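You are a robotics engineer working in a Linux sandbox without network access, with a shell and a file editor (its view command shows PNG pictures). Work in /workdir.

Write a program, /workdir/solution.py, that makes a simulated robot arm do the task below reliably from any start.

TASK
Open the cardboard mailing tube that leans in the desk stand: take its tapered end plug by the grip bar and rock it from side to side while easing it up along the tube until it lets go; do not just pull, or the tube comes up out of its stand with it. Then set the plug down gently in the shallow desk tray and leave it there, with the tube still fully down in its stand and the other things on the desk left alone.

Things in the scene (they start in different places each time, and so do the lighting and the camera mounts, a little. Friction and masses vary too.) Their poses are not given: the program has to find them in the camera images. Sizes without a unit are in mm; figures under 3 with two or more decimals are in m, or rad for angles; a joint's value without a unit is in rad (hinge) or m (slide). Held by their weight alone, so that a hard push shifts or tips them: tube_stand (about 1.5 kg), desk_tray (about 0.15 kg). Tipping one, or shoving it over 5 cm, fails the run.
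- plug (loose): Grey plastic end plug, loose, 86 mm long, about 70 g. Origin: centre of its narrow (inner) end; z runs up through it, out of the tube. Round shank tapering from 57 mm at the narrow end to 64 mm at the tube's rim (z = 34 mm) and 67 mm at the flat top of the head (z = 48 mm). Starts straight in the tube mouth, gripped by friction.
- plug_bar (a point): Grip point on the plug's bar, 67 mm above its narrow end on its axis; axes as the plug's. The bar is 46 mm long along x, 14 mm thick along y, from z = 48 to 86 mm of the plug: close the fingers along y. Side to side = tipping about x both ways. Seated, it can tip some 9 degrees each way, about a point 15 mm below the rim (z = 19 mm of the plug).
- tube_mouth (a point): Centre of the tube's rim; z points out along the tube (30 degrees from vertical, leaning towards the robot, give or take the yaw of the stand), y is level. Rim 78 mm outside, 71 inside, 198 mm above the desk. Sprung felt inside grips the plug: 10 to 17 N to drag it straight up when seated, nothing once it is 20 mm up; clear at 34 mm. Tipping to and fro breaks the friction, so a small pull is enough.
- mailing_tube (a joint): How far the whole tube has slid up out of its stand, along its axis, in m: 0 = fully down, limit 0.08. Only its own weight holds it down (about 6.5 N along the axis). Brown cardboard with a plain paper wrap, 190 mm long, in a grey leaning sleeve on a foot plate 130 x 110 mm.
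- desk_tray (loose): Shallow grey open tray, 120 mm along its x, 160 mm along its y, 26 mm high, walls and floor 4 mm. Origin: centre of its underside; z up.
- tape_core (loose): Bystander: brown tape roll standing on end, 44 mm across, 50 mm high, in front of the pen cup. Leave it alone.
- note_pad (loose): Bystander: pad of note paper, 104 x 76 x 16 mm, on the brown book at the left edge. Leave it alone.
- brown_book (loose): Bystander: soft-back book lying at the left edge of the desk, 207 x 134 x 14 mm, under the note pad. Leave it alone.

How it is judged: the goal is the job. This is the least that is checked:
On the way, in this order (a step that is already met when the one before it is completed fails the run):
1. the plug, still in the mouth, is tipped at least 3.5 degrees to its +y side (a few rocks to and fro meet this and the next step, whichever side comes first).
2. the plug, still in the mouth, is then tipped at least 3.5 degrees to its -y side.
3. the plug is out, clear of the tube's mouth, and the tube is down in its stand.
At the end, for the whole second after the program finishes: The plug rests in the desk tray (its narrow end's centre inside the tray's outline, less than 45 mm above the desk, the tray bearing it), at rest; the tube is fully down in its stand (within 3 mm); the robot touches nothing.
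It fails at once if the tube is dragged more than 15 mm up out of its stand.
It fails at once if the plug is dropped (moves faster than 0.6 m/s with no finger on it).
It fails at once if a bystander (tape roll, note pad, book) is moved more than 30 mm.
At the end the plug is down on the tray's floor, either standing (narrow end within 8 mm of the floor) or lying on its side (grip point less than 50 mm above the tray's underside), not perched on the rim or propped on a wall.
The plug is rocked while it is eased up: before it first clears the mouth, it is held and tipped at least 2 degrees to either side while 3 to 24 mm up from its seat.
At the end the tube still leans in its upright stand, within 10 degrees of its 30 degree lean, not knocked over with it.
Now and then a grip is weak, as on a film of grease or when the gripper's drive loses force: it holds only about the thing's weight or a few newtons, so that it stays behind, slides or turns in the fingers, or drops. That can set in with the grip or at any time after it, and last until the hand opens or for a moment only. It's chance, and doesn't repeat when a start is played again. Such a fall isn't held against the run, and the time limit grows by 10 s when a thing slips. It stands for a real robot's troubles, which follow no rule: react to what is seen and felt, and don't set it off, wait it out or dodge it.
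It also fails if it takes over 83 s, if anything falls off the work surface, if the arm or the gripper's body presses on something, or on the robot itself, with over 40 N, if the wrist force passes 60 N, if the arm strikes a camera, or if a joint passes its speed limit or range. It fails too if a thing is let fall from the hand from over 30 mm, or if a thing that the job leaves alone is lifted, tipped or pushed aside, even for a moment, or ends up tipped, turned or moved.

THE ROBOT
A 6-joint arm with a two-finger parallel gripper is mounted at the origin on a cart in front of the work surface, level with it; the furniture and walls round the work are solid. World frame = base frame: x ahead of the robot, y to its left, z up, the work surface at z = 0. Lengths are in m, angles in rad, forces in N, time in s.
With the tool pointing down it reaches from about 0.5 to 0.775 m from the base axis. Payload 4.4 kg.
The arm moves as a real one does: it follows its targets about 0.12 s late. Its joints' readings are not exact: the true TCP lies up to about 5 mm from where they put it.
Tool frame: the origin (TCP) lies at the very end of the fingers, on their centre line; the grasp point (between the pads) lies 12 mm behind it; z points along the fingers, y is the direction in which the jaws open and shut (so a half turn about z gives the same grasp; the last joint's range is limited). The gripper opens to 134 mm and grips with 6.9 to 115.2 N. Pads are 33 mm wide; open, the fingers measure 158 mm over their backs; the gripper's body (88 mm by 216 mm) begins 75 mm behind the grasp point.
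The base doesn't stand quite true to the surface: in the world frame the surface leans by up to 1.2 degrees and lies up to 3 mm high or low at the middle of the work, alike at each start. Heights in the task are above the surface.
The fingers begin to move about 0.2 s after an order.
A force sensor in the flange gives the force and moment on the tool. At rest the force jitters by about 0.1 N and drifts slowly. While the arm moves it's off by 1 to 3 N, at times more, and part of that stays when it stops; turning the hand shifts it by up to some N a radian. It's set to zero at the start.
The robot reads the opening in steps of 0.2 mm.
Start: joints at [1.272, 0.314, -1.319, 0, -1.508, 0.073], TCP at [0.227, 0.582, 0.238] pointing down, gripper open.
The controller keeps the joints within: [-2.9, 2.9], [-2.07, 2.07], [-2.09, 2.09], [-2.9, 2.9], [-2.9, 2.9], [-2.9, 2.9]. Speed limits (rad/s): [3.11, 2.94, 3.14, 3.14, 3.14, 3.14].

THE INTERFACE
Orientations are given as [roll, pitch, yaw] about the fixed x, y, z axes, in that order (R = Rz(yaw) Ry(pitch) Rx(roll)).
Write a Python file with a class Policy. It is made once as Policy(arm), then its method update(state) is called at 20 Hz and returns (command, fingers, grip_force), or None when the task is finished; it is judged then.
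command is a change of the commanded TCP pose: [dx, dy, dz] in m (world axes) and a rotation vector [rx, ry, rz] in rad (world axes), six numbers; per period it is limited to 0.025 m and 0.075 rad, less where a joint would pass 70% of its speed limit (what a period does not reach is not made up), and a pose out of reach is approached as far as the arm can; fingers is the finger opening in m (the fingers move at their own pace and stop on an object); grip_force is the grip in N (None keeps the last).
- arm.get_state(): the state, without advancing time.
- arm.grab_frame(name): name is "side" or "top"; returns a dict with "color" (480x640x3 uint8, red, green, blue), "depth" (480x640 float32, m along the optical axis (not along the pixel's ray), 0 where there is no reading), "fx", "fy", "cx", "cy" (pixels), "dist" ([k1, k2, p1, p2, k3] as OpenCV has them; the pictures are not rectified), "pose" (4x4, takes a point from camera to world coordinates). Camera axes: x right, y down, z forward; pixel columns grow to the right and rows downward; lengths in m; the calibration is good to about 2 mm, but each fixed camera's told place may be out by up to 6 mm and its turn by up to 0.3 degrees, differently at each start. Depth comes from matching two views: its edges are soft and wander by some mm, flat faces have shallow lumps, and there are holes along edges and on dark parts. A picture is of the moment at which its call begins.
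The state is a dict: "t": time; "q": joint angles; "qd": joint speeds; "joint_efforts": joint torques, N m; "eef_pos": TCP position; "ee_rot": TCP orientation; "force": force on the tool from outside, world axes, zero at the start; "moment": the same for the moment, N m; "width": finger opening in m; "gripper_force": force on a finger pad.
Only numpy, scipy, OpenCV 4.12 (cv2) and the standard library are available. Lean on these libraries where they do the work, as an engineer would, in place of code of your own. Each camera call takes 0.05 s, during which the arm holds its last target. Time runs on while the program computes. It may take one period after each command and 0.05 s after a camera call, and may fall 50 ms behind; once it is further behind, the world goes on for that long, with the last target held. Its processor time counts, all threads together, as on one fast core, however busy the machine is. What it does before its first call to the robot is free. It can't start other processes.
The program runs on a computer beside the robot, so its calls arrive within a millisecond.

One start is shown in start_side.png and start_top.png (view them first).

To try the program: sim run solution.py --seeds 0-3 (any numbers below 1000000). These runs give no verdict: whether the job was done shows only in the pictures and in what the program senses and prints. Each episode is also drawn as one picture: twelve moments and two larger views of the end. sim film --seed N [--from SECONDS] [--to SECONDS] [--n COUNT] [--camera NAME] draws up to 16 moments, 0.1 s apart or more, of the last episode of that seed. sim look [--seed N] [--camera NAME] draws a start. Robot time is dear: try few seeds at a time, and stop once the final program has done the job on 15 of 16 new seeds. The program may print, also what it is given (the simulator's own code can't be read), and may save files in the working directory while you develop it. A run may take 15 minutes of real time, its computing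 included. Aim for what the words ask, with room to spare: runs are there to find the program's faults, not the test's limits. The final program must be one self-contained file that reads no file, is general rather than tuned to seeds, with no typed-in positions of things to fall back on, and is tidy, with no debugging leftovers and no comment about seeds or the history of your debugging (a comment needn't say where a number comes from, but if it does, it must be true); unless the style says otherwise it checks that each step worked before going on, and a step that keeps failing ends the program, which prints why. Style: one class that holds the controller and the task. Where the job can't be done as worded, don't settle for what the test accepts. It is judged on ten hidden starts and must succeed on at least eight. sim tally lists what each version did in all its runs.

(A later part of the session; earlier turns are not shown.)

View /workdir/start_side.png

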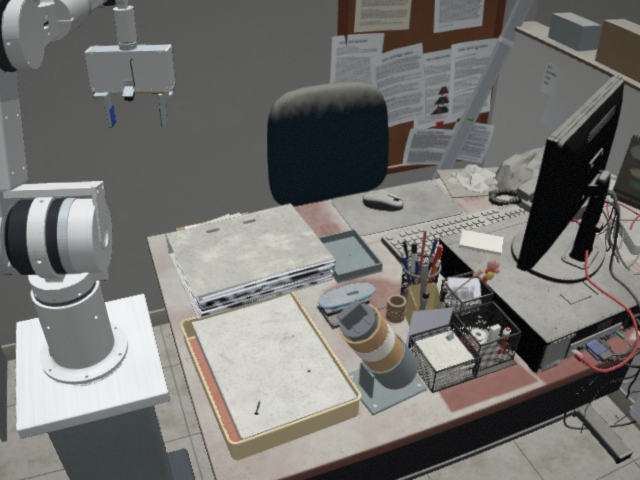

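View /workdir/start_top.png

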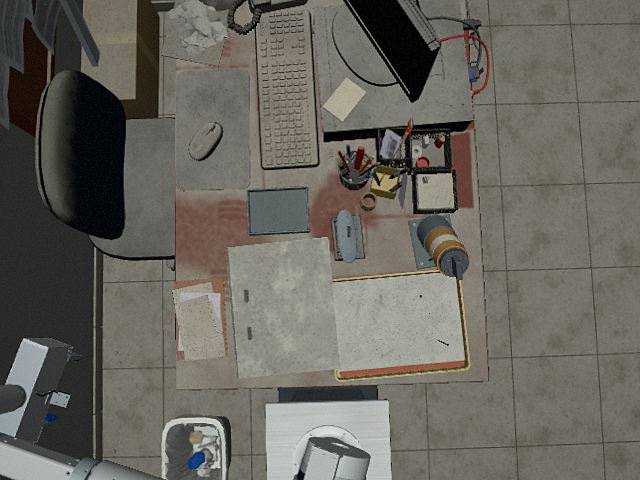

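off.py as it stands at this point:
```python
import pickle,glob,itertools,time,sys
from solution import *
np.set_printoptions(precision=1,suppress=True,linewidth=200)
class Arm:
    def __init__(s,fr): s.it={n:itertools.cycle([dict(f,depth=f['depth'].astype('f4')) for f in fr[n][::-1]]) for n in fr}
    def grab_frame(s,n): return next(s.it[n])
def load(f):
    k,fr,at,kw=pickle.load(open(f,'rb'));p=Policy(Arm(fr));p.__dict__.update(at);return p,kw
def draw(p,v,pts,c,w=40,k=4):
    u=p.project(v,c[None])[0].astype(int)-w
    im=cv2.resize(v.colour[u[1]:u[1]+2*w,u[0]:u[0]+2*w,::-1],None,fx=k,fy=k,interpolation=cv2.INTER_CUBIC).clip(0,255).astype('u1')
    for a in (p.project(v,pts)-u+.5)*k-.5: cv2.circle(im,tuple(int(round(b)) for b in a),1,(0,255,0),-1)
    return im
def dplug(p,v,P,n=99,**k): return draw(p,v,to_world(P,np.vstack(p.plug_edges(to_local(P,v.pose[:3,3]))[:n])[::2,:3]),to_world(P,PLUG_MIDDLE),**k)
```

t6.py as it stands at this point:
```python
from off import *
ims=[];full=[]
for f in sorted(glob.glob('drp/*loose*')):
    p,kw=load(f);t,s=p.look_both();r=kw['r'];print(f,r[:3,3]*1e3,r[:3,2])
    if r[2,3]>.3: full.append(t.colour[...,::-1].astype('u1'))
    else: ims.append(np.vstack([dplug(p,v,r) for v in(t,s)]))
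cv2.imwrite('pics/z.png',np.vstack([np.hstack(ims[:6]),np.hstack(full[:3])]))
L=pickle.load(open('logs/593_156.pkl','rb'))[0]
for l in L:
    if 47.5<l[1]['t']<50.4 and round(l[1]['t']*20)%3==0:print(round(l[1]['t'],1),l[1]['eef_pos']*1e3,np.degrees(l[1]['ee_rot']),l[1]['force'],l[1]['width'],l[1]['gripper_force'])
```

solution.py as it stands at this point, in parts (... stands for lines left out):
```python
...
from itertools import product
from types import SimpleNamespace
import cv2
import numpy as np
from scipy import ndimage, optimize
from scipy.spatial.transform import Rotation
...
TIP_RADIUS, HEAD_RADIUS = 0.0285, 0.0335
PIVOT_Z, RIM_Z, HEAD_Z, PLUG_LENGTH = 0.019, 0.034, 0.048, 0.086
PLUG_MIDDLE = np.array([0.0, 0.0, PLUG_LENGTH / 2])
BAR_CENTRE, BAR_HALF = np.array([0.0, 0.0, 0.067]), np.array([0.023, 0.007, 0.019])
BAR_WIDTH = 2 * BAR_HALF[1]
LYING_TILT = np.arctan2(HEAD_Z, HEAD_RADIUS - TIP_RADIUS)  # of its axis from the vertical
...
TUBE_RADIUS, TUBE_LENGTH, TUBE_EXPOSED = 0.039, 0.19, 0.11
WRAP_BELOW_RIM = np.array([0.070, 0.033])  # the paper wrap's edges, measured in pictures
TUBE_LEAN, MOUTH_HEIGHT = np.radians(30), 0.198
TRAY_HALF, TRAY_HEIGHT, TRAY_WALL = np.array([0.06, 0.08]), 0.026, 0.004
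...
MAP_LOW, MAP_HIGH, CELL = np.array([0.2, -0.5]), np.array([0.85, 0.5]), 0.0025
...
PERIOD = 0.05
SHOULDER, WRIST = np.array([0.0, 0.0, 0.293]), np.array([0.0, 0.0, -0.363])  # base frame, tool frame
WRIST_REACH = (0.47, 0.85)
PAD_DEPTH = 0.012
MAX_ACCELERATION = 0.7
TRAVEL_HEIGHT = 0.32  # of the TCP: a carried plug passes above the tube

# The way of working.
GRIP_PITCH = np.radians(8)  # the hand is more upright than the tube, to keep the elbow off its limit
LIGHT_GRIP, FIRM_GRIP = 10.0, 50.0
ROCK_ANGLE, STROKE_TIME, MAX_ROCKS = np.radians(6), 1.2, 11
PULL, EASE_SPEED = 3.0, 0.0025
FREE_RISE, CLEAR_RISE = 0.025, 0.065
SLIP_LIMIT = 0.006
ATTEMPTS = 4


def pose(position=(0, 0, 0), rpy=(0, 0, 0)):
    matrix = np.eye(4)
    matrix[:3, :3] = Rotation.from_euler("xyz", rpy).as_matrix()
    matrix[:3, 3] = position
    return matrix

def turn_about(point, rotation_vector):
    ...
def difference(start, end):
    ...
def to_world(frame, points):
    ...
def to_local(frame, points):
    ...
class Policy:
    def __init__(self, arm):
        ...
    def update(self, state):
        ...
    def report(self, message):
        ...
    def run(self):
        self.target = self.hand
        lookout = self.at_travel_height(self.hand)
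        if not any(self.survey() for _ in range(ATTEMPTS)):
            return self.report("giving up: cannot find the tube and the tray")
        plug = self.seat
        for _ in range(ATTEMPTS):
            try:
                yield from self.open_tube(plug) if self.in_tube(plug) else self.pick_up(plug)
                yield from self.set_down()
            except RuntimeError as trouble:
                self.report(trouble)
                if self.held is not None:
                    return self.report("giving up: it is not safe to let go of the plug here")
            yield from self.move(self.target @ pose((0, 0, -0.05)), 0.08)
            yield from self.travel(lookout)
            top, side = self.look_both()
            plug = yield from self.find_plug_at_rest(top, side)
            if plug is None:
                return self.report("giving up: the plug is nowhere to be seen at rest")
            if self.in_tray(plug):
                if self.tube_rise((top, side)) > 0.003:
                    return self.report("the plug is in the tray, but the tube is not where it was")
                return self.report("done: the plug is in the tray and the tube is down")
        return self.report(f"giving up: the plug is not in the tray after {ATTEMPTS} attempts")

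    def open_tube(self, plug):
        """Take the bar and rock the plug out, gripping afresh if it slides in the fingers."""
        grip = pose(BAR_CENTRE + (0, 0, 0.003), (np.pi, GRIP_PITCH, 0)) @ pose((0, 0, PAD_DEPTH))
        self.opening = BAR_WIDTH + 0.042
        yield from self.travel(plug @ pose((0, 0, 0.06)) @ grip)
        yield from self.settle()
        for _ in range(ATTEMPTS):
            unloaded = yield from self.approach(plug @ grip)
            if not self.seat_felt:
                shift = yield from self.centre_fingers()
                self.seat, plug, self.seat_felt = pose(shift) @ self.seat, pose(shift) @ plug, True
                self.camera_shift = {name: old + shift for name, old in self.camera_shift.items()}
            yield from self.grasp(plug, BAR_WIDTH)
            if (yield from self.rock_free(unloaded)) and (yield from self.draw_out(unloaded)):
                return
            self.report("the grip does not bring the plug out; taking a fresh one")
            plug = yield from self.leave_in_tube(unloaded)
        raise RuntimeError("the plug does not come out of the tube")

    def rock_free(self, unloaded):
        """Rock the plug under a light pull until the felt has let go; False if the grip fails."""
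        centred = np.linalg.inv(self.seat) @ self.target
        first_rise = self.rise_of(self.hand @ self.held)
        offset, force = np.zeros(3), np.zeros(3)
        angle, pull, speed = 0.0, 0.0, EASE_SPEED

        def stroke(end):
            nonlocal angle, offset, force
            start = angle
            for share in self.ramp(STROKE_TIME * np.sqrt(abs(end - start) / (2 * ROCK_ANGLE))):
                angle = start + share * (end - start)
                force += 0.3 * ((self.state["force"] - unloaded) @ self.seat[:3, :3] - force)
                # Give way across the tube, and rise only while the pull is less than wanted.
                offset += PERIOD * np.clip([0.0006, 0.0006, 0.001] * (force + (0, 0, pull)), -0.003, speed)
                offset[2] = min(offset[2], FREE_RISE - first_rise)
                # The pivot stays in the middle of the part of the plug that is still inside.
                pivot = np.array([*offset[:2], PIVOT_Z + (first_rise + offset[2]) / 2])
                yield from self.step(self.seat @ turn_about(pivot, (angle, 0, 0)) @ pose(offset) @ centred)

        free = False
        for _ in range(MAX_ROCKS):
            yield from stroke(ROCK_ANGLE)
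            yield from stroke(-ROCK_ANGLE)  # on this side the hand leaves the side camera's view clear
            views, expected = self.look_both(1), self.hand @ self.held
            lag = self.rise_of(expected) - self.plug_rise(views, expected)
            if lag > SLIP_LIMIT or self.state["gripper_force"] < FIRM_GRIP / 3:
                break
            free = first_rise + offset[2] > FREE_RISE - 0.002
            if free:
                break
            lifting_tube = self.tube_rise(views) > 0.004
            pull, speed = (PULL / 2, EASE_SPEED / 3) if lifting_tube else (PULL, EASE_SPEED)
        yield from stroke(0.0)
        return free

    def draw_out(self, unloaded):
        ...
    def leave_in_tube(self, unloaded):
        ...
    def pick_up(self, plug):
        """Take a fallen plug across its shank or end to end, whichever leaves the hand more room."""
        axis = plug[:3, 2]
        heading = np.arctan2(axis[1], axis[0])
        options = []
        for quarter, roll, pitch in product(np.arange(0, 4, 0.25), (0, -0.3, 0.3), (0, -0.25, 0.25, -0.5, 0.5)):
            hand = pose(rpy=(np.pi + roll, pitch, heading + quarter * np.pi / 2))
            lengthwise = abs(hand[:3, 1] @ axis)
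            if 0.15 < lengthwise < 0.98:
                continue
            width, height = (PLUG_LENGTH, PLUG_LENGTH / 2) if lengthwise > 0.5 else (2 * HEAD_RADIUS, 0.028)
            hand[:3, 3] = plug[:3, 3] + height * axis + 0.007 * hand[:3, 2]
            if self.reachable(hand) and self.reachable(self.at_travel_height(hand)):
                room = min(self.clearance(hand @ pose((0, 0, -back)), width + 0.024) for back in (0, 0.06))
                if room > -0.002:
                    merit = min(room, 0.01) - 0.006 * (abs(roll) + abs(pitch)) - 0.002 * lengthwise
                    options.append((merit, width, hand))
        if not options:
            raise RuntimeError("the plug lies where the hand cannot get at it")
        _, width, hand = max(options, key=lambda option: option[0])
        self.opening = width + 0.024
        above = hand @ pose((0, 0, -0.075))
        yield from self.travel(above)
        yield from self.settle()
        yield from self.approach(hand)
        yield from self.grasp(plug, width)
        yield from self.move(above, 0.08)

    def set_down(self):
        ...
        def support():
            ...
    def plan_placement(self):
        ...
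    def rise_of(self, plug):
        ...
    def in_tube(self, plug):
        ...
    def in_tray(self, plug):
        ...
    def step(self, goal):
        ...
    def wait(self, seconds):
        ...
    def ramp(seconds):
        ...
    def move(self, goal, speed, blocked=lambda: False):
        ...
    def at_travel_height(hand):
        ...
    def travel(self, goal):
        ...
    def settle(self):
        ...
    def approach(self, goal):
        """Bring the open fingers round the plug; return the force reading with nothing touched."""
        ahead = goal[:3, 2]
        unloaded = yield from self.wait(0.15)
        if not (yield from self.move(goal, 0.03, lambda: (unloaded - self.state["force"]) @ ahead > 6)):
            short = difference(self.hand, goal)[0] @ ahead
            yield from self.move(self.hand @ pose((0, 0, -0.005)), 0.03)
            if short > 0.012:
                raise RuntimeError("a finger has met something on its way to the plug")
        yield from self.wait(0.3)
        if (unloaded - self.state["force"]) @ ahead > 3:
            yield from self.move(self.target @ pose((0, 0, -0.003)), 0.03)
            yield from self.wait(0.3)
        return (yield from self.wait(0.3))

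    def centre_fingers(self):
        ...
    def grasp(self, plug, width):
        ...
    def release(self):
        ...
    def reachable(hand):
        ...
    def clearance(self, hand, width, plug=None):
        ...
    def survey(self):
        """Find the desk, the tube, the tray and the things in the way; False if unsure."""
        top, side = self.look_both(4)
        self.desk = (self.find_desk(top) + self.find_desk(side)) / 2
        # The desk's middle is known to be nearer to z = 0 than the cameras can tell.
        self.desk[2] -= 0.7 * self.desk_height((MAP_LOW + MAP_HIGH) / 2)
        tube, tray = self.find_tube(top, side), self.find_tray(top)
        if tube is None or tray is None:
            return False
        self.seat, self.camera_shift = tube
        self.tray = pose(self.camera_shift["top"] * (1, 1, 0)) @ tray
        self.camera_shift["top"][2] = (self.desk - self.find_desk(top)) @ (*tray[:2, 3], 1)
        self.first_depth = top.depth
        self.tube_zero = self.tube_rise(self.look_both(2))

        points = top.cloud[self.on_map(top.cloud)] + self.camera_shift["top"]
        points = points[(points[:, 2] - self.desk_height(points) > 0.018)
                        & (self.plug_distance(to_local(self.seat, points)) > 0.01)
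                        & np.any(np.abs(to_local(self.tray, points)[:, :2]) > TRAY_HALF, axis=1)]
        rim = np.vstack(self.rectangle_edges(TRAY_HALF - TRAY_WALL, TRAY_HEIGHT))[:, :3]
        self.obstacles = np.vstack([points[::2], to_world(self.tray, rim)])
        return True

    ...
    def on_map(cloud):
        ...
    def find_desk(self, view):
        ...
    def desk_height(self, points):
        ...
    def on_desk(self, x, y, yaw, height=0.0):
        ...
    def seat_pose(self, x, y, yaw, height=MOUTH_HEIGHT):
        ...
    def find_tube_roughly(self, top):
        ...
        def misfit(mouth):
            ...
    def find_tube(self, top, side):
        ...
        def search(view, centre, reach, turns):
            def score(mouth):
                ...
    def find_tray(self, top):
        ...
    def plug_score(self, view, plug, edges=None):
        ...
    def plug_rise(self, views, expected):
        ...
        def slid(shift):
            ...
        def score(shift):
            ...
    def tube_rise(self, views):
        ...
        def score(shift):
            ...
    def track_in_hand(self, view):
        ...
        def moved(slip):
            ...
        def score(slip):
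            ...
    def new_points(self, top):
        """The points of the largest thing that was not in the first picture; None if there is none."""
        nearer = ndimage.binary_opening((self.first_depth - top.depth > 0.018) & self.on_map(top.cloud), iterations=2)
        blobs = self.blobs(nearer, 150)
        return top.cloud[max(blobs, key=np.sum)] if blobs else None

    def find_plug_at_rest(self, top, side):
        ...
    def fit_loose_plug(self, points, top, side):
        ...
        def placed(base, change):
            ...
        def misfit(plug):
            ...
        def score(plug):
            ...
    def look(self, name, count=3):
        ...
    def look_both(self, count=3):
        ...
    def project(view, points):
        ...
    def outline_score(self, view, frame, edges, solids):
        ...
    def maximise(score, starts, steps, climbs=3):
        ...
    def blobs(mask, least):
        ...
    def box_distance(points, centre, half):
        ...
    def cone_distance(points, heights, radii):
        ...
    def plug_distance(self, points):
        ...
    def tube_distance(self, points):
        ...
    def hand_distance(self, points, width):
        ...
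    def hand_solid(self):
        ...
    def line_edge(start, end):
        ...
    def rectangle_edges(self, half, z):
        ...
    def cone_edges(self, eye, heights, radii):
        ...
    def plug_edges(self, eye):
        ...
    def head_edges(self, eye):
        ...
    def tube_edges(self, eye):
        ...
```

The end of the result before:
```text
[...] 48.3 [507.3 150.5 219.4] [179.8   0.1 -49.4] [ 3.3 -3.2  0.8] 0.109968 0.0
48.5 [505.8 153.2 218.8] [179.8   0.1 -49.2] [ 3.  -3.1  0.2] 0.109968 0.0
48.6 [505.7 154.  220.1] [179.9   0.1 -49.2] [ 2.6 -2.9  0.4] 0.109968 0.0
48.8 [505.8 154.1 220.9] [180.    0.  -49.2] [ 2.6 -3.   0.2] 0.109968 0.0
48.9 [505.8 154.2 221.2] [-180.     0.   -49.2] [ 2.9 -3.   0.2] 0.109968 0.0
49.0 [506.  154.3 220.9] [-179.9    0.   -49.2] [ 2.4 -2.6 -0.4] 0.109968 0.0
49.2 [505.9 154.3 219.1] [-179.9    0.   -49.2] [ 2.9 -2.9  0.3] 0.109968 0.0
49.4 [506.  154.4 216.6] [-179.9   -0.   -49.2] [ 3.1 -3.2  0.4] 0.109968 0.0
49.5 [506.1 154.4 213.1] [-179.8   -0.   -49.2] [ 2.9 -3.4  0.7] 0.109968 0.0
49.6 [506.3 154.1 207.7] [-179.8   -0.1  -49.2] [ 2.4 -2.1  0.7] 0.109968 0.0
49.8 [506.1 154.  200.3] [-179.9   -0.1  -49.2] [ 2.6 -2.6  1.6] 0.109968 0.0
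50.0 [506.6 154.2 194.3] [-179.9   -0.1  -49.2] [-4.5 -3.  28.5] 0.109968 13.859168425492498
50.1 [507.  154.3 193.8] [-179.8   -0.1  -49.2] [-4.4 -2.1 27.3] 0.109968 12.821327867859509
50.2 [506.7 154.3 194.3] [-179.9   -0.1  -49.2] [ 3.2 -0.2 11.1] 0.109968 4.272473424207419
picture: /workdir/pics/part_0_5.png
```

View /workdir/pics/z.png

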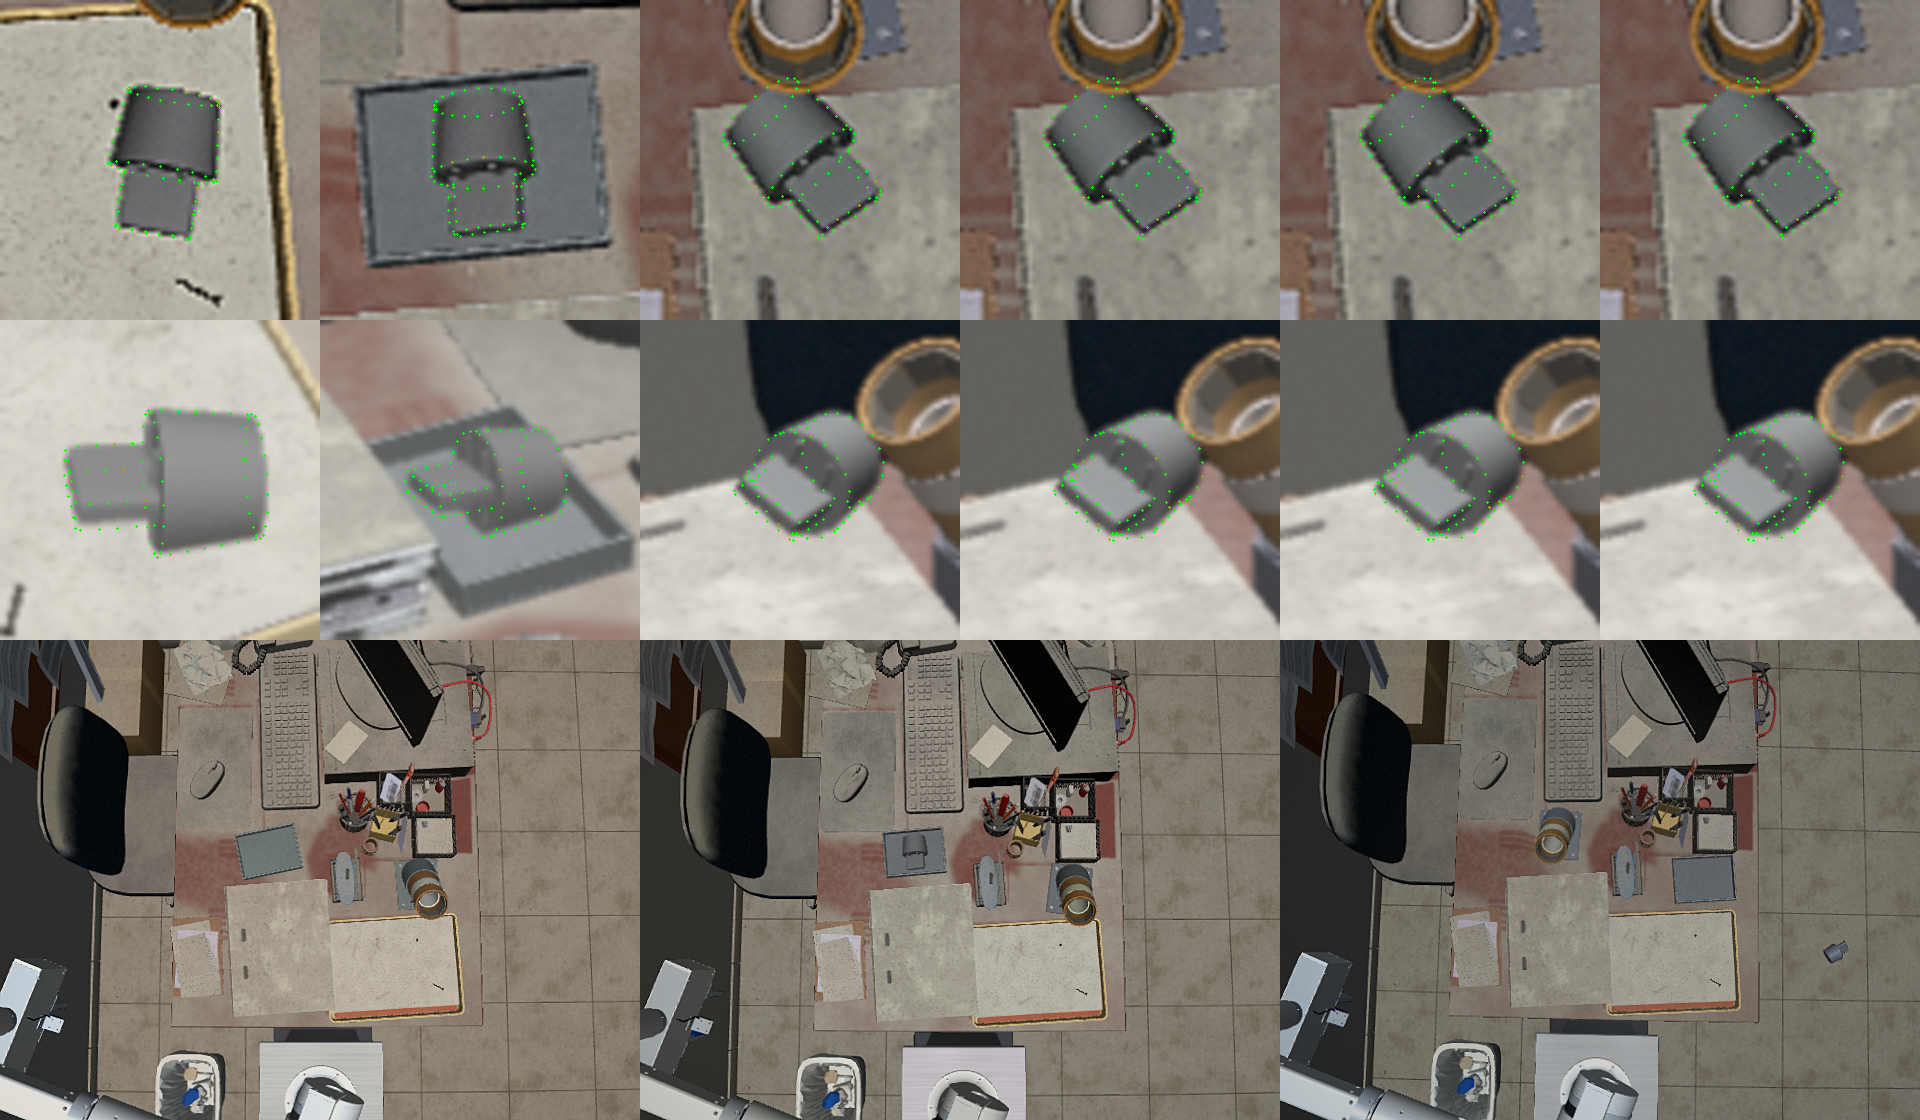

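```bash
cd /workdir; python3 - <<'E'
s=open('solution.py').read()
def rep(a,b):
    global s
    assert s.count(a)==1,a
    s=s.replace(a,b)
rep('''        nearer = ndimage.binary_opening((self.first_depth - top.depth > 0.018) & self.on_map(top.cloud), iterations=2)
        blobs = self.blobs(nearer, 150)
''','''        height = top.cloud[..., 2] - self.desk_height(top.cloud)
        below_arm = self.on_map(top.cloud) & (height > 0.015) & (height < TRAVEL_HEIGHT - 0.04)
        blobs = self.blobs(ndimage.binary_opening(below_arm & (self.first_depth - top.depth > 0.018)), 150)
''')
rep("The points of the largest thing that was not in the first picture; None if there is none.","Points of the largest thing on the desk that was not there at first; None if there is none.")
rep('''        self.obstacles = np.vstack([points[::2], to_world(self.tray, rim)])''','''        tube = np.vstack(self.tube_edges(np.ones(3)))[:, :3]
        self.obstacles = np.vstack([points[::2], to_world(self.tray, rim), to_world(self.seat, tube)])''')
rep("for back in (0, 0.06))\n                if room > -0.002:","for back in (0, 0.06))\n                if room > 0.001:")
rep("self.move(goal, 0.03, lambda: (unloaded - self.state[\"force\"]) @ ahead > 6)","self.move(goal, 0.022, lambda: (unloaded - self.state[\"force\"]) @ ahead > 6)")
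rep('''        for _ in range(ATTEMPTS):
            try:
                yield from self.open_tube(plug) if self.in_tube(plug) else self.pick_up(plug)
                yield from self.set_down()
''','''        for _ in range(ATTEMPTS):
            try:
                yield from self.open_tube(plug) if self.in_tube(plug) else self.pick_up(plug)
                yield from self.set_down()
                self.report("the plug has been set down")
''')
rep('''            yield from self.travel(lookout)
''','''            if self.state["t"] > LAST_LOOK_TIME and placed:
                return self.report("there is no time left for a last look")
            yield from self.travel(lookout)
''')
rep('''                self.report("the plug has been set down")
            except RuntimeError as trouble:
''','''                placed = True
            except RuntimeError as trouble:
                placed = False
''')
rep('if self.state["t"] > LAST_LOOK_TIME and placed:','if placed and self.state["t"] > LAST_LOOK_TIME:')
rep("there is no time left for a last look","the plug is set down, with no time left for a last look")
rep("ATTEMPTS = 4\n","ATTEMPTS = 4\nLAST_LOOK_TIME = 73.0  # after this, drawing back to check the result could overrun the time limit\n")
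open('solution.py','w').write(s)
E
cat > t7.py <<'E'
from off import *
for f in sorted(glob.glob('drp/*loose*')+glob.glob('trk/*loose*')):
    p,kw=load(f);P=p.new_points(p.look('top'));print(f,None if P is None else (len(P),P.mean(0)*1e3))
E
python3 t7.py; rm logs/*; mk(){ (cat solution.py dbg.py; echo "MODE='$1';N=$2"; cat inj.py) > d_$1.py; }
mk drop 3; sim run d_drop.py --seeds 5; cat solution.py dbg.py > d.py; sim run d.py --seeds 17,21,27,14
```

```text
drp/503_-258_07_loose.pkl None
drp/504_-273_07_loose.pkl (720, array([ 376. , -272.5,   82.7]))
drp/504_-273_09_loose.pkl (742, array([651.4, 125. ,  44.7]))
drp/504_-273_10_loose.pkl (701, array([649.6, 125.1,  44.5]))
drp/593_156_10_loose.pkl (757, array([506.3, 155.6, 161.5]))
drp/593_156_11_loose.pkl (749, array([506.6, 155.4, 161. ]))
drp/593_156_12_loose.pkl (731, array([506. , 156. , 162.5]))
drp/593_156_13_loose.pkl (714, array([507.1, 154.9, 161.4]))
drp/622_110_07_loose.pkl None
trk/500_-262_13_loose.pkl (546, array([645. , 115.8,  48.4]))
trk/505_-290_12_loose.pkl (569, array([638. , 155.8,  51.2]))
trk/507_-306_13_loose.pkl (492, array([650. , 151.7,  52.2]))
trk/586_113_13_loose.pkl (596, array([ 558.9, -258.9,   43.4]))
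seed 5: ran (42.65 s, 2.95 s of it while the program computed)
  peaks (forces smoothed over 0.04 s; joint_speed as a share of its limit): {'wrist_N': 15.43, 'joint_speed': 0.25}
  printed:
    log 593_156 tray [ 550.4 -259.7   -3.3]
    centre [ 0.4 -2.3 -0. ]
    rock t=35.9 True exp/seen 3/6 6/9 9/11 13/15 17/19 22/24 26/27 27/28 tube [-0.8  1.1 -0.5 -0.3 -0.1 -1.1  0.4  0.7] F [-6.6 -2.5 -8.2] [ 9.6  3.7 14.8]
    38.0 s: the plug has slipped out of the fingers
    41.2 s: giving up: the plug is nowhere to be seen at rest
    end tube [] lowgrip [(15.2, 28.1)] [(37.9, 0.0)] 0.0
seed 5 drawn, picture: /workdir/pics/film_36_5.png
1 run
seed 17: ran (49.94 s, 3.89 s of it while the program computed)
  peaks (forces smoothed over 0.04 s; joint_speed as a share of its limit): {'wrist_N': 8.47, 'joint_speed': 0.26}
  printed:
    log 613_118 tray [ 548.4 -275.4   -2.9]
    centre [0.3 2.3 0. ]
    rock t=29.6 True exp/seen 0/5 5/8 10/14 16/20 21/24 25/28 tube [ 0.1  0.6 -0.4 -0.   0.6  0.6] F [-4.3 -2.9 -5.4] [4.2 2.5 4. ]
    inhand [-1.3  0.1  1.7] [0. 0. 0.] 0.51
    release t=40.9 dz 4.3 F 8.0
    loose in tray frame [2.3 5.7 2.5] tilt 3
    47.5 s: done: the plug is in the tray and the tube is down
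    end tube [0.8] lowgrip [] [] None
seed 21: ran (50.94 s, 4.39 s of it while the program computed)
  peaks (forces smoothed over 0.04 s; joint_speed as a share of its limit): {'wrist_N': 7.96, 'joint_speed': 0.28}
  printed:
    log 592_86 tray [ 559.8 -249.9   -1.9]
    centre [-0.4  1.6  0. ]
    rock t=31.4 True exp/seen 2/7 6/11 11/16 17/22 22/27 25/29 tube [ 1.1 -0.5 -0.9 -1.4 -1.4 -1.4] F [-3.4 -3.5 -6. ] [7.1 2.4 6.4]
    inhand [-4.3 -1.2  4.6] [0. 0. 0.] 0.51
    release t=41.7 dz 6.0 F 7.7
    loose in tray frame [3.2 4.4 3.6] tilt 1
    48.4 s: done: the plug is in the tray and the tube is down
    end tube [-0.9] lowgrip [] [] None
seed 27: ran (49.68 s, 4.03 s of it while the program computed)
  peaks (forces smoothed over 0.04 s; joint_speed as a share of its limit): {'wrist_N': 7.52, 'joint_speed': 0.26}
  printed:
    log 618_111 tray [ 557.6 -280.4   -4.3]
    centre [1.2 4.6 0.1]
    rock t=29.0 True exp/seen 1/2 5/6 9/10 14/17 19/22 23/26 tube [-0.7 -0.1 -0.4 -0.3 -0.5  0.2] F [-5.2 -2.3 -5.6] [4.  3.7 3.4]
    inhand [-3.6  0.9  5.5] [0. 0. 0.] 0.55
    release t=40.4 dz 4.2 F 7.4
    loose in tray frame [3.  4.9 0.6] tilt 1
    47.0 s: done: the plug is in the tray and the tube is down
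    end tube [1.] lowgrip [] [] None
seed 14: ran (57.26 s, 4.61 s of it while the program computed)
  peaks (forces smoothed over 0.04 s; joint_speed as a share of its limit): {'wrist_N': 8.17, 'joint_speed': 0.31}
  printed:
    log 500_-265 tray [655.8 114.8   1.6]
    centre [ 0.  -3.3 -0.1]
    rock t=19.2 False exp/seen 1/1 tube [-1.] F [-0.9 -2.8 -0.8] [1.2 2.9 0.9]
    19.2 s: the grip does not bring the plug out; taking a fresh one
    rock t=36.9 True exp/seen -0/1 -0/3 5/5 11/9 16/15 22/21 25/25 tube [-0.2 -0.2  0.2  0.4] F [-5.2 -3.9 -8.1] [4.1 4.3 7.6]
    inhand [-4.1  0.  -3.6] [0. 0. 0.] 0.47
    release t=49.0 dz -1.6 F 6.9
    loose in tray frame [ 0.4 -1.4  4.1] tilt 2
    54.5 s: done: the plug is in the tray and the tube is down
    end tube [-0.1] lowgrip [(16.3, 3.4)] [(19.2, 3.4)] 3.3
seed 14 drawn, picture: /workdir/pics/film_40_14.png
seed 17 drawn, picture: /workdir/pics/film_40_17.png
seed 21 drawn, picture: /workdir/pics/film_40_21.png
seed 27 drawn, picture: /workdir/pics/film_40_27.png
4 run
```

View /workdir/pics/film_36_5.png

```bash
cd /workdir; cat > t8.py <<'E'
from off import *
for n in sorted(glob.glob('logs/*survey*')):
    p,_=load(n);print(n,'rise at survey %.1f'%(1e3*p.plug_rise(p.look_both(),p.seat)))
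    for f in [n]+sorted(glob.glob(n[:-14]+'_*tube.pkl'))[::2]:
        p,kw=load(f);V=p.look_both(1)
        def sc(x):
            T=pose(x)@p.seat;return sum(p.outline_score(v,T,p.tube_edges,[(T,p.tube_distance),(T,p.plug_distance)]) for v in V)
        e=kw.get('e',p.seat)
        def sp(x): return sum(p.plug_score(v,e@pose(x),p.head_edges) for v in V)
        print('  tube shift',p.maximise(sc,[(0,0,0)],(.002,)*3)[0]*1e3,'head shift',p.maximise(sp,[(0,0,0)],(.002,)*3)[0]*1e3,'hand tilt',np.degrees(difference(p.seat,e)[1]@p.seat[:3,:3]))
E
python3 t8.py; python3 lg.py logs/593_156.pkl pics/a.png
```

View /workdir/pics/a.png

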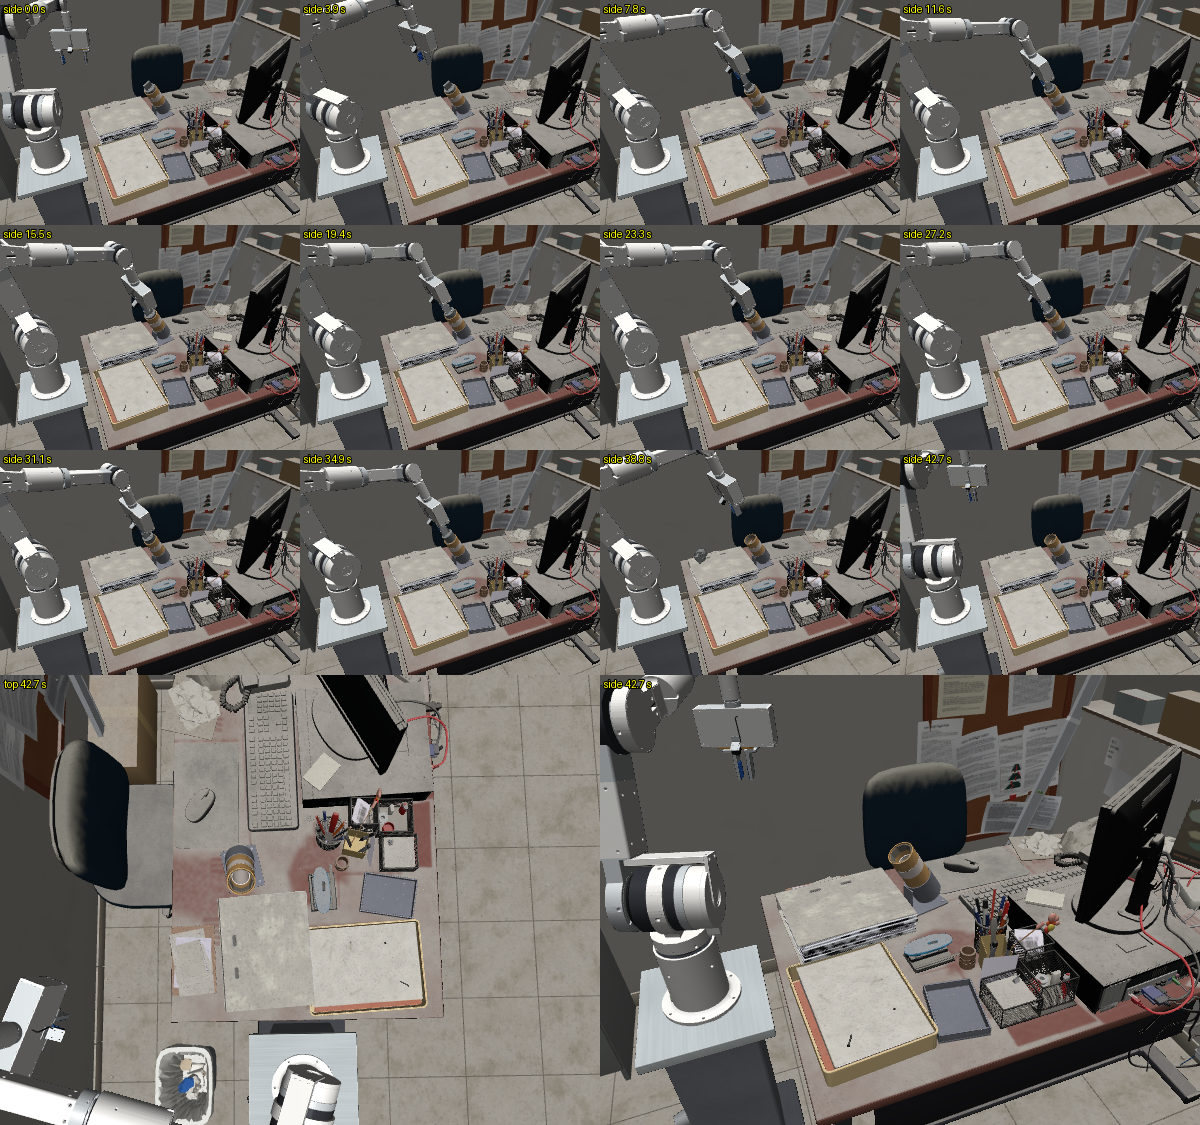

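```text
logs/500_-265_00_survey.pkl rise at survey 0.0
  tube shift [ 0.1  0.4 -1. ] head shift [-0.6  0.5 -0.4] hand tilt [0. 0. 0.]
  tube shift [-1.3  4.9 -1.4] head shift [-3.   1.7  0.8] hand tilt [-5.6 -0.1 -0. ]
  tube shift [-1.8  0.6 -0.7] head shift [-2.9  2.   1.5] hand tilt [ 0.   0.  -0.1]
  tube shift [-3.1  1.5 -1.1] head shift [-2.7  1.4 -0.8] hand tilt [-5.5 -0.1  0. ]
  tube shift [-4.7  0.1 -0.5] head shift [-2.4  0.9 -0.9] hand tilt [-5.6 -0.1  0. ]
logs/592_86_00_survey.pkl rise at survey 1.9
  tube shift [-1.2 -1.3  0.5] head shift [-0.5 -0.9  1.3] hand tilt [0. 0. 0.]
  tube shift [-0.9  1.1  0.3] head shift [-2.4 -1.2  4.3] hand tilt [-5.5  0.  -0. ]
  tube shift [-1.3 -0.3 -0.3] head shift [-1.6 -0.6  3.9] hand tilt [-5.5  0.   0. ]
  tube shift [-1.8 -1.6 -0.3] head shift [-1.4 -1.2  4.6] hand tilt [-5.5  0.1  0. ]
logs/593_156_00_survey.pkl rise at survey 0.0
  tube shift [ 0.3  0.2 -0.7] head shift [ 0.1 -0.2 -0.8] hand tilt [0. 0. 0.]
  tube shift [4.5 0.1 0.3] head shift [ 1.  -5.2  2.8] hand tilt [-5.3 -0.4 -0.2]
  tube shift [ 2.5  0.4 -1. ] head shift [ 0.7 -5.   1.8] hand tilt [-5.4 -0.3 -0.2]
  tube shift [ 2.2  2.4 -1.6] head shift [ 1.1 -5.5  2.3] hand tilt [-5.4 -0.3 -0.2]
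  tube shift [ 1.5  2.8 -0.1] head shift [ 0.7 -4.5  1.2] hand tilt [-5.4 -0.3 -0.2]
logs/613_118_00_survey.pkl rise at survey 0.0
  tube shift [-0.1 -0.7 -0.5] head shift [-0.4 -2.8  1.1] hand tilt [0. 0. 0.]
  tube shift [ 0.2 -0.8  0.5] head shift [ 0.  -3.4  3.8] hand tilt [-5.5  0.  -0. ]
  tube shift [-0.1 -0.7 -0.4] head shift [ 0.  -3.5  3.4] hand tilt [-5.5  0.  -0. ]
  tube shift [ 0.2 -0.7  0.7] head shift [-0.2 -3.3  2.9] hand tilt [-5.5  0.  -0. ]
logs/618_111_00_survey.pkl rise at survey 0.0
  tube shift [ 0.1  0.2 -0.6] head shift [-0.2  1.  -0.2] hand tilt [0. 0. 0.]
  tube shift [ 0.1  1.9 -0.7] head shift [-0.8  2.   1.2] hand tilt [-5.6  0.1  0. ]
  tube shift [-0.5  2.  -0.9] head shift [-0.9  1.7  1.1] hand tilt [-5.6  0.1  0. ]
  tube shift [-0.3  3.2 -0.6] head shift [-0.9  1.6  0.6] hand tilt [-5.6  0.1  0. ]
```

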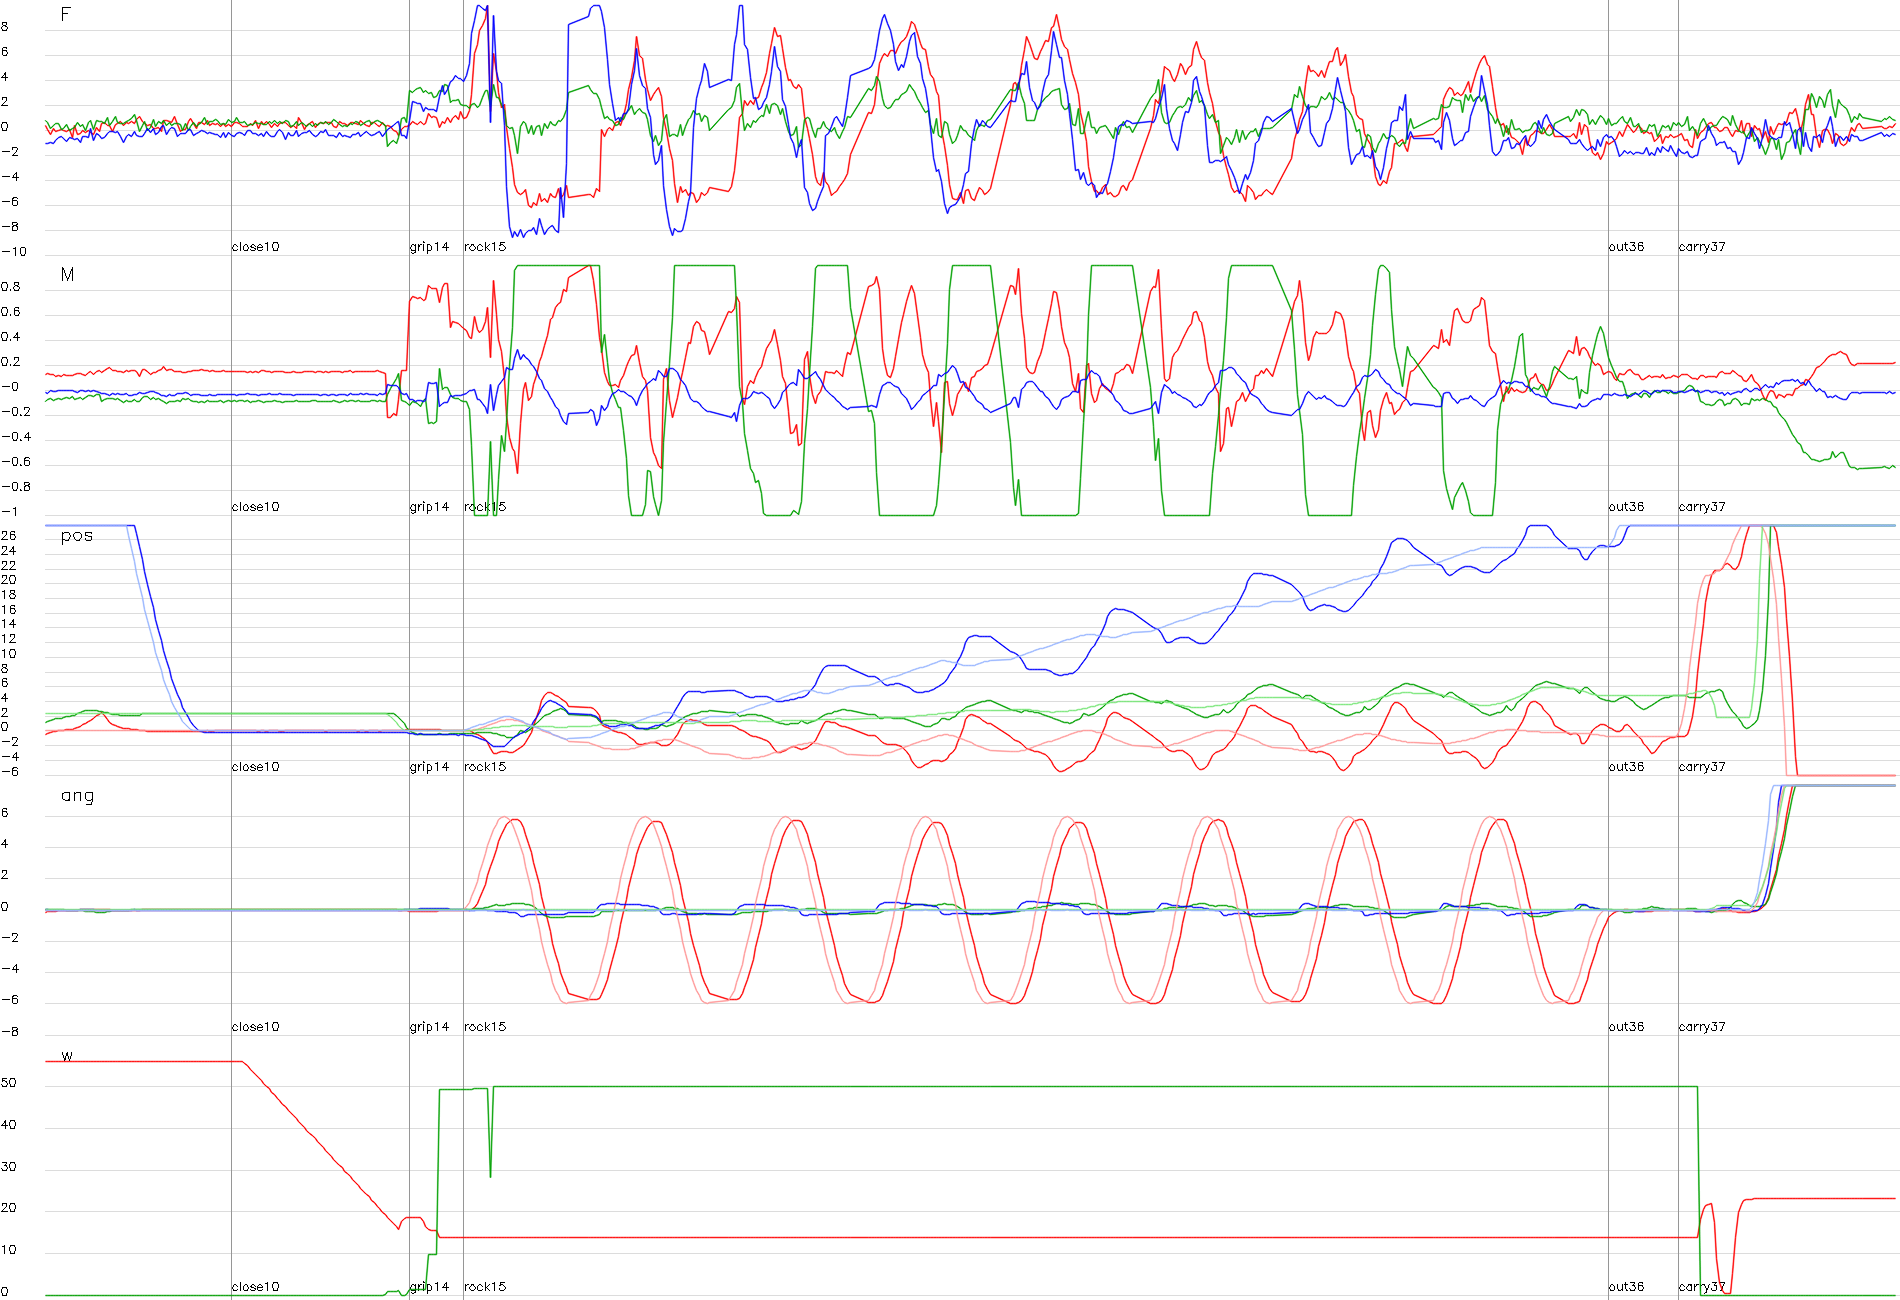

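```bash
cd /workdir; cp solution.py v_notrim.py; python3 - <<'E'
s=open('solution.py').read()
def rep(a,b):
    global s
    assert s.count(a)==1,a
    s=s.replace(a,b)
rep("offset, force = np.zeros(3), np.zeros(3)","offset, force, trim = np.zeros((3, 3))  # in the seat's axes")
rep("nonlocal angle, offset, force","nonlocal angle, offset, force, trim")
rep('''                yield from self.step(self.seat @ turn_about(pivot, (angle, 0, 0)) @ pose(offset) @ centred)
''','''                wanted = turn_about(pivot, (angle, 0, 0)) @ pose(offset) @ centred
                # Joints stick as they reverse, which makes the pivot stray: steer against that.
                stray = to_local(self.seat, to_world(self.hand, to_local(wanted, pivot))) - pivot
                trim += 0.2 * (np.clip(-1.5 * stray, -0.006, 0.006) - trim)
                yield from self.step(self.seat @ pose(trim) @ wanted)
''')
rep('''        yield from stroke(0.0)
''','''        yield from stroke(0.0)
        yield from self.step(self.seat @ pose(offset) @ centred)
''')
rep("np.radians(6), 1.2, 11","np.radians(6), 1.4, 10")
open('solution.py','w').write(s)
E
rm logs/*; cat solution.py dbg.py > d.py; sim run d.py --seeds 5,1,14; python3 lg.py logs/593_156.pkl pics/a.png; python3 t8.py
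```

View /workdir/pics/a.png

```text
seed 5: ran (54.24 s, 3.99 s of it while the program computed)
  peaks (forces smoothed over 0.04 s; joint_speed as a share of its limit): {'wrist_N': 16.53, 'joint_speed': 0.26}
  printed:
    log 593_156 tray [ 550.4 -259.7   -3.3]
    centre [ 0.4 -2.3 -0. ]
    rock t=33.2 True exp/seen 1/3 5/7 9/11 14/15 19/21 24/26 tube [-0.8  0.2  0.1  0.2 -0.   0.1] F [-6.3 -2.7 -8. ] [10.   4.8 14.7]
    inhand [-0.6 -0.1 -2.3] [0. 0. 0.] 0.54
    release t=45.0 dz -0.7 F 8.2
    loose in tray frame [0.8 2.5 2.4] tilt 4
    51.7 s: done: the plug is in the tray and the tube is down
    end tube [0.6] lowgrip [] [] None
seed 1: ran (53.67 s, 3.82 s of it while the program computed)
  peaks (forces smoothed over 0.04 s; joint_speed as a share of its limit): {'wrist_N': 6.76, 'joint_speed': 0.26}
  printed:
    log 592_124 tray [ 551.6 -274.1   -4.9]
    centre [ 0.1 -2.6 -0. ]
    rock t=33.2 True exp/seen 1/4 5/8 11/14 15/18 20/23 25/28 tube [-0.8 -0.4 -1.1 -0.4  0.3  0.1] F [-4.9 -2.8 -6.4] [4.8 2.7 5.3]
    inhand [-2.  -0.1  0.6] [0. 0. 0.] 0.49
    release t=44.6 dz 2.5 F 7.5
    loose in tray frame [0.6 2.7 4.7] tilt 3
    51.3 s: done: the plug is in the tray and the tube is down
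    end tube [0.3] lowgrip [] [] None
seed 14: ran (55.02 s, 4.07 s of it while the program computed)
  peaks (forces smoothed over 0.04 s; joint_speed as a share of its limit): {'wrist_N': 7.59, 'joint_speed': 0.31}
  printed:
    log 500_-265 tray [655.8 114.8   1.6]
    centre [ 0.  -3.3 -0.1]
    rock t=34.6 True exp/seen 1/1 5/6 10/11 16/16 21/22 25/26 tube [-1.   0.6  0.2  0.2  0.2  0.4] F [-5.1 -3.2 -7.5] [4.7 3.  7.7]
    inhand [-0.3  0.  -2. ] [0. 0. 0.] 0.47
    release t=46.9 dz -1.9 F 7.1
    loose in tray frame [-1.1  1.2  3.8] tilt 6
    52.4 s: done: the plug is in the tray and the tube is down
    end tube [0.1] lowgrip [] [] None
seed 1 drawn, picture: /workdir/pics/film_43_1.png
seed 5 drawn, picture: /workdir/pics/film_43_5.png
seed 14 drawn, picture: /workdir/pics/film_43_14.png
3 run
logs/500_-265_00_survey.pkl rise at survey 0.0
  tube shift [ 0.2  0.3 -0.8] head shift [-0.5  0.4 -0.4] hand tilt [0. 0. 0.]
  tube shift [ 1.4  1.1 -0.9] head shift [-1.2  1.5  0.4] hand tilt [-5.7 -0.1 -0. ]
  tube shift [ 1.6  0.2 -0.6] head shift [-0.6  1.3  0.6] hand tilt [-5.7 -0.1  0. ]
  tube shift [ 0.3 -0.5 -0.6] head shift [0.6 1.7 0.9] hand tilt [-5.7 -0.1  0. ]
logs/592_124_00_survey.pkl rise at survey 0.0
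  tube shift [ 0.3  0.5 -0.7] head shift [-0.4 -0.2 -0.8] hand tilt [0. 0. 0.]
  tube shift [ 0.1  0.  -0.9] head shift [-0.9 -2.9  1.7] hand tilt [-5.6 -0.  -0. ]
  tube shift [ 0.9  0.4 -1. ] head shift [-0.3 -3.5  2.1] hand tilt [-5.6 -0.1 -0.1]
  tube shift [ 1.2  0.  -0.6] head shift [-0.1 -3.4  2.3] hand tilt [-5.6  0.  -0. ]
logs/593_156_00_survey.pkl rise at survey 0.0
  tube shift [ 0.2  0.1 -0.6] head shift [-0.  -0.2 -0.7] hand tilt [0. 0. 0.]
  tube shift [ 1.1 -1.8 -0.4] head shift [-1.4 -4.6  1.7] hand tilt [-5.4 -0.4 -0.2]
  tube shift [ 1.9  0.2 -0.4] head shift [-1.  -4.4  1.4] hand tilt [-5.4 -0.7 -0.1]
  tube shift [ 1.   0.6 -0.7] head shift [-1.5 -5.2  1.2] hand tilt [-5.5 -0.4 -0. ]
```

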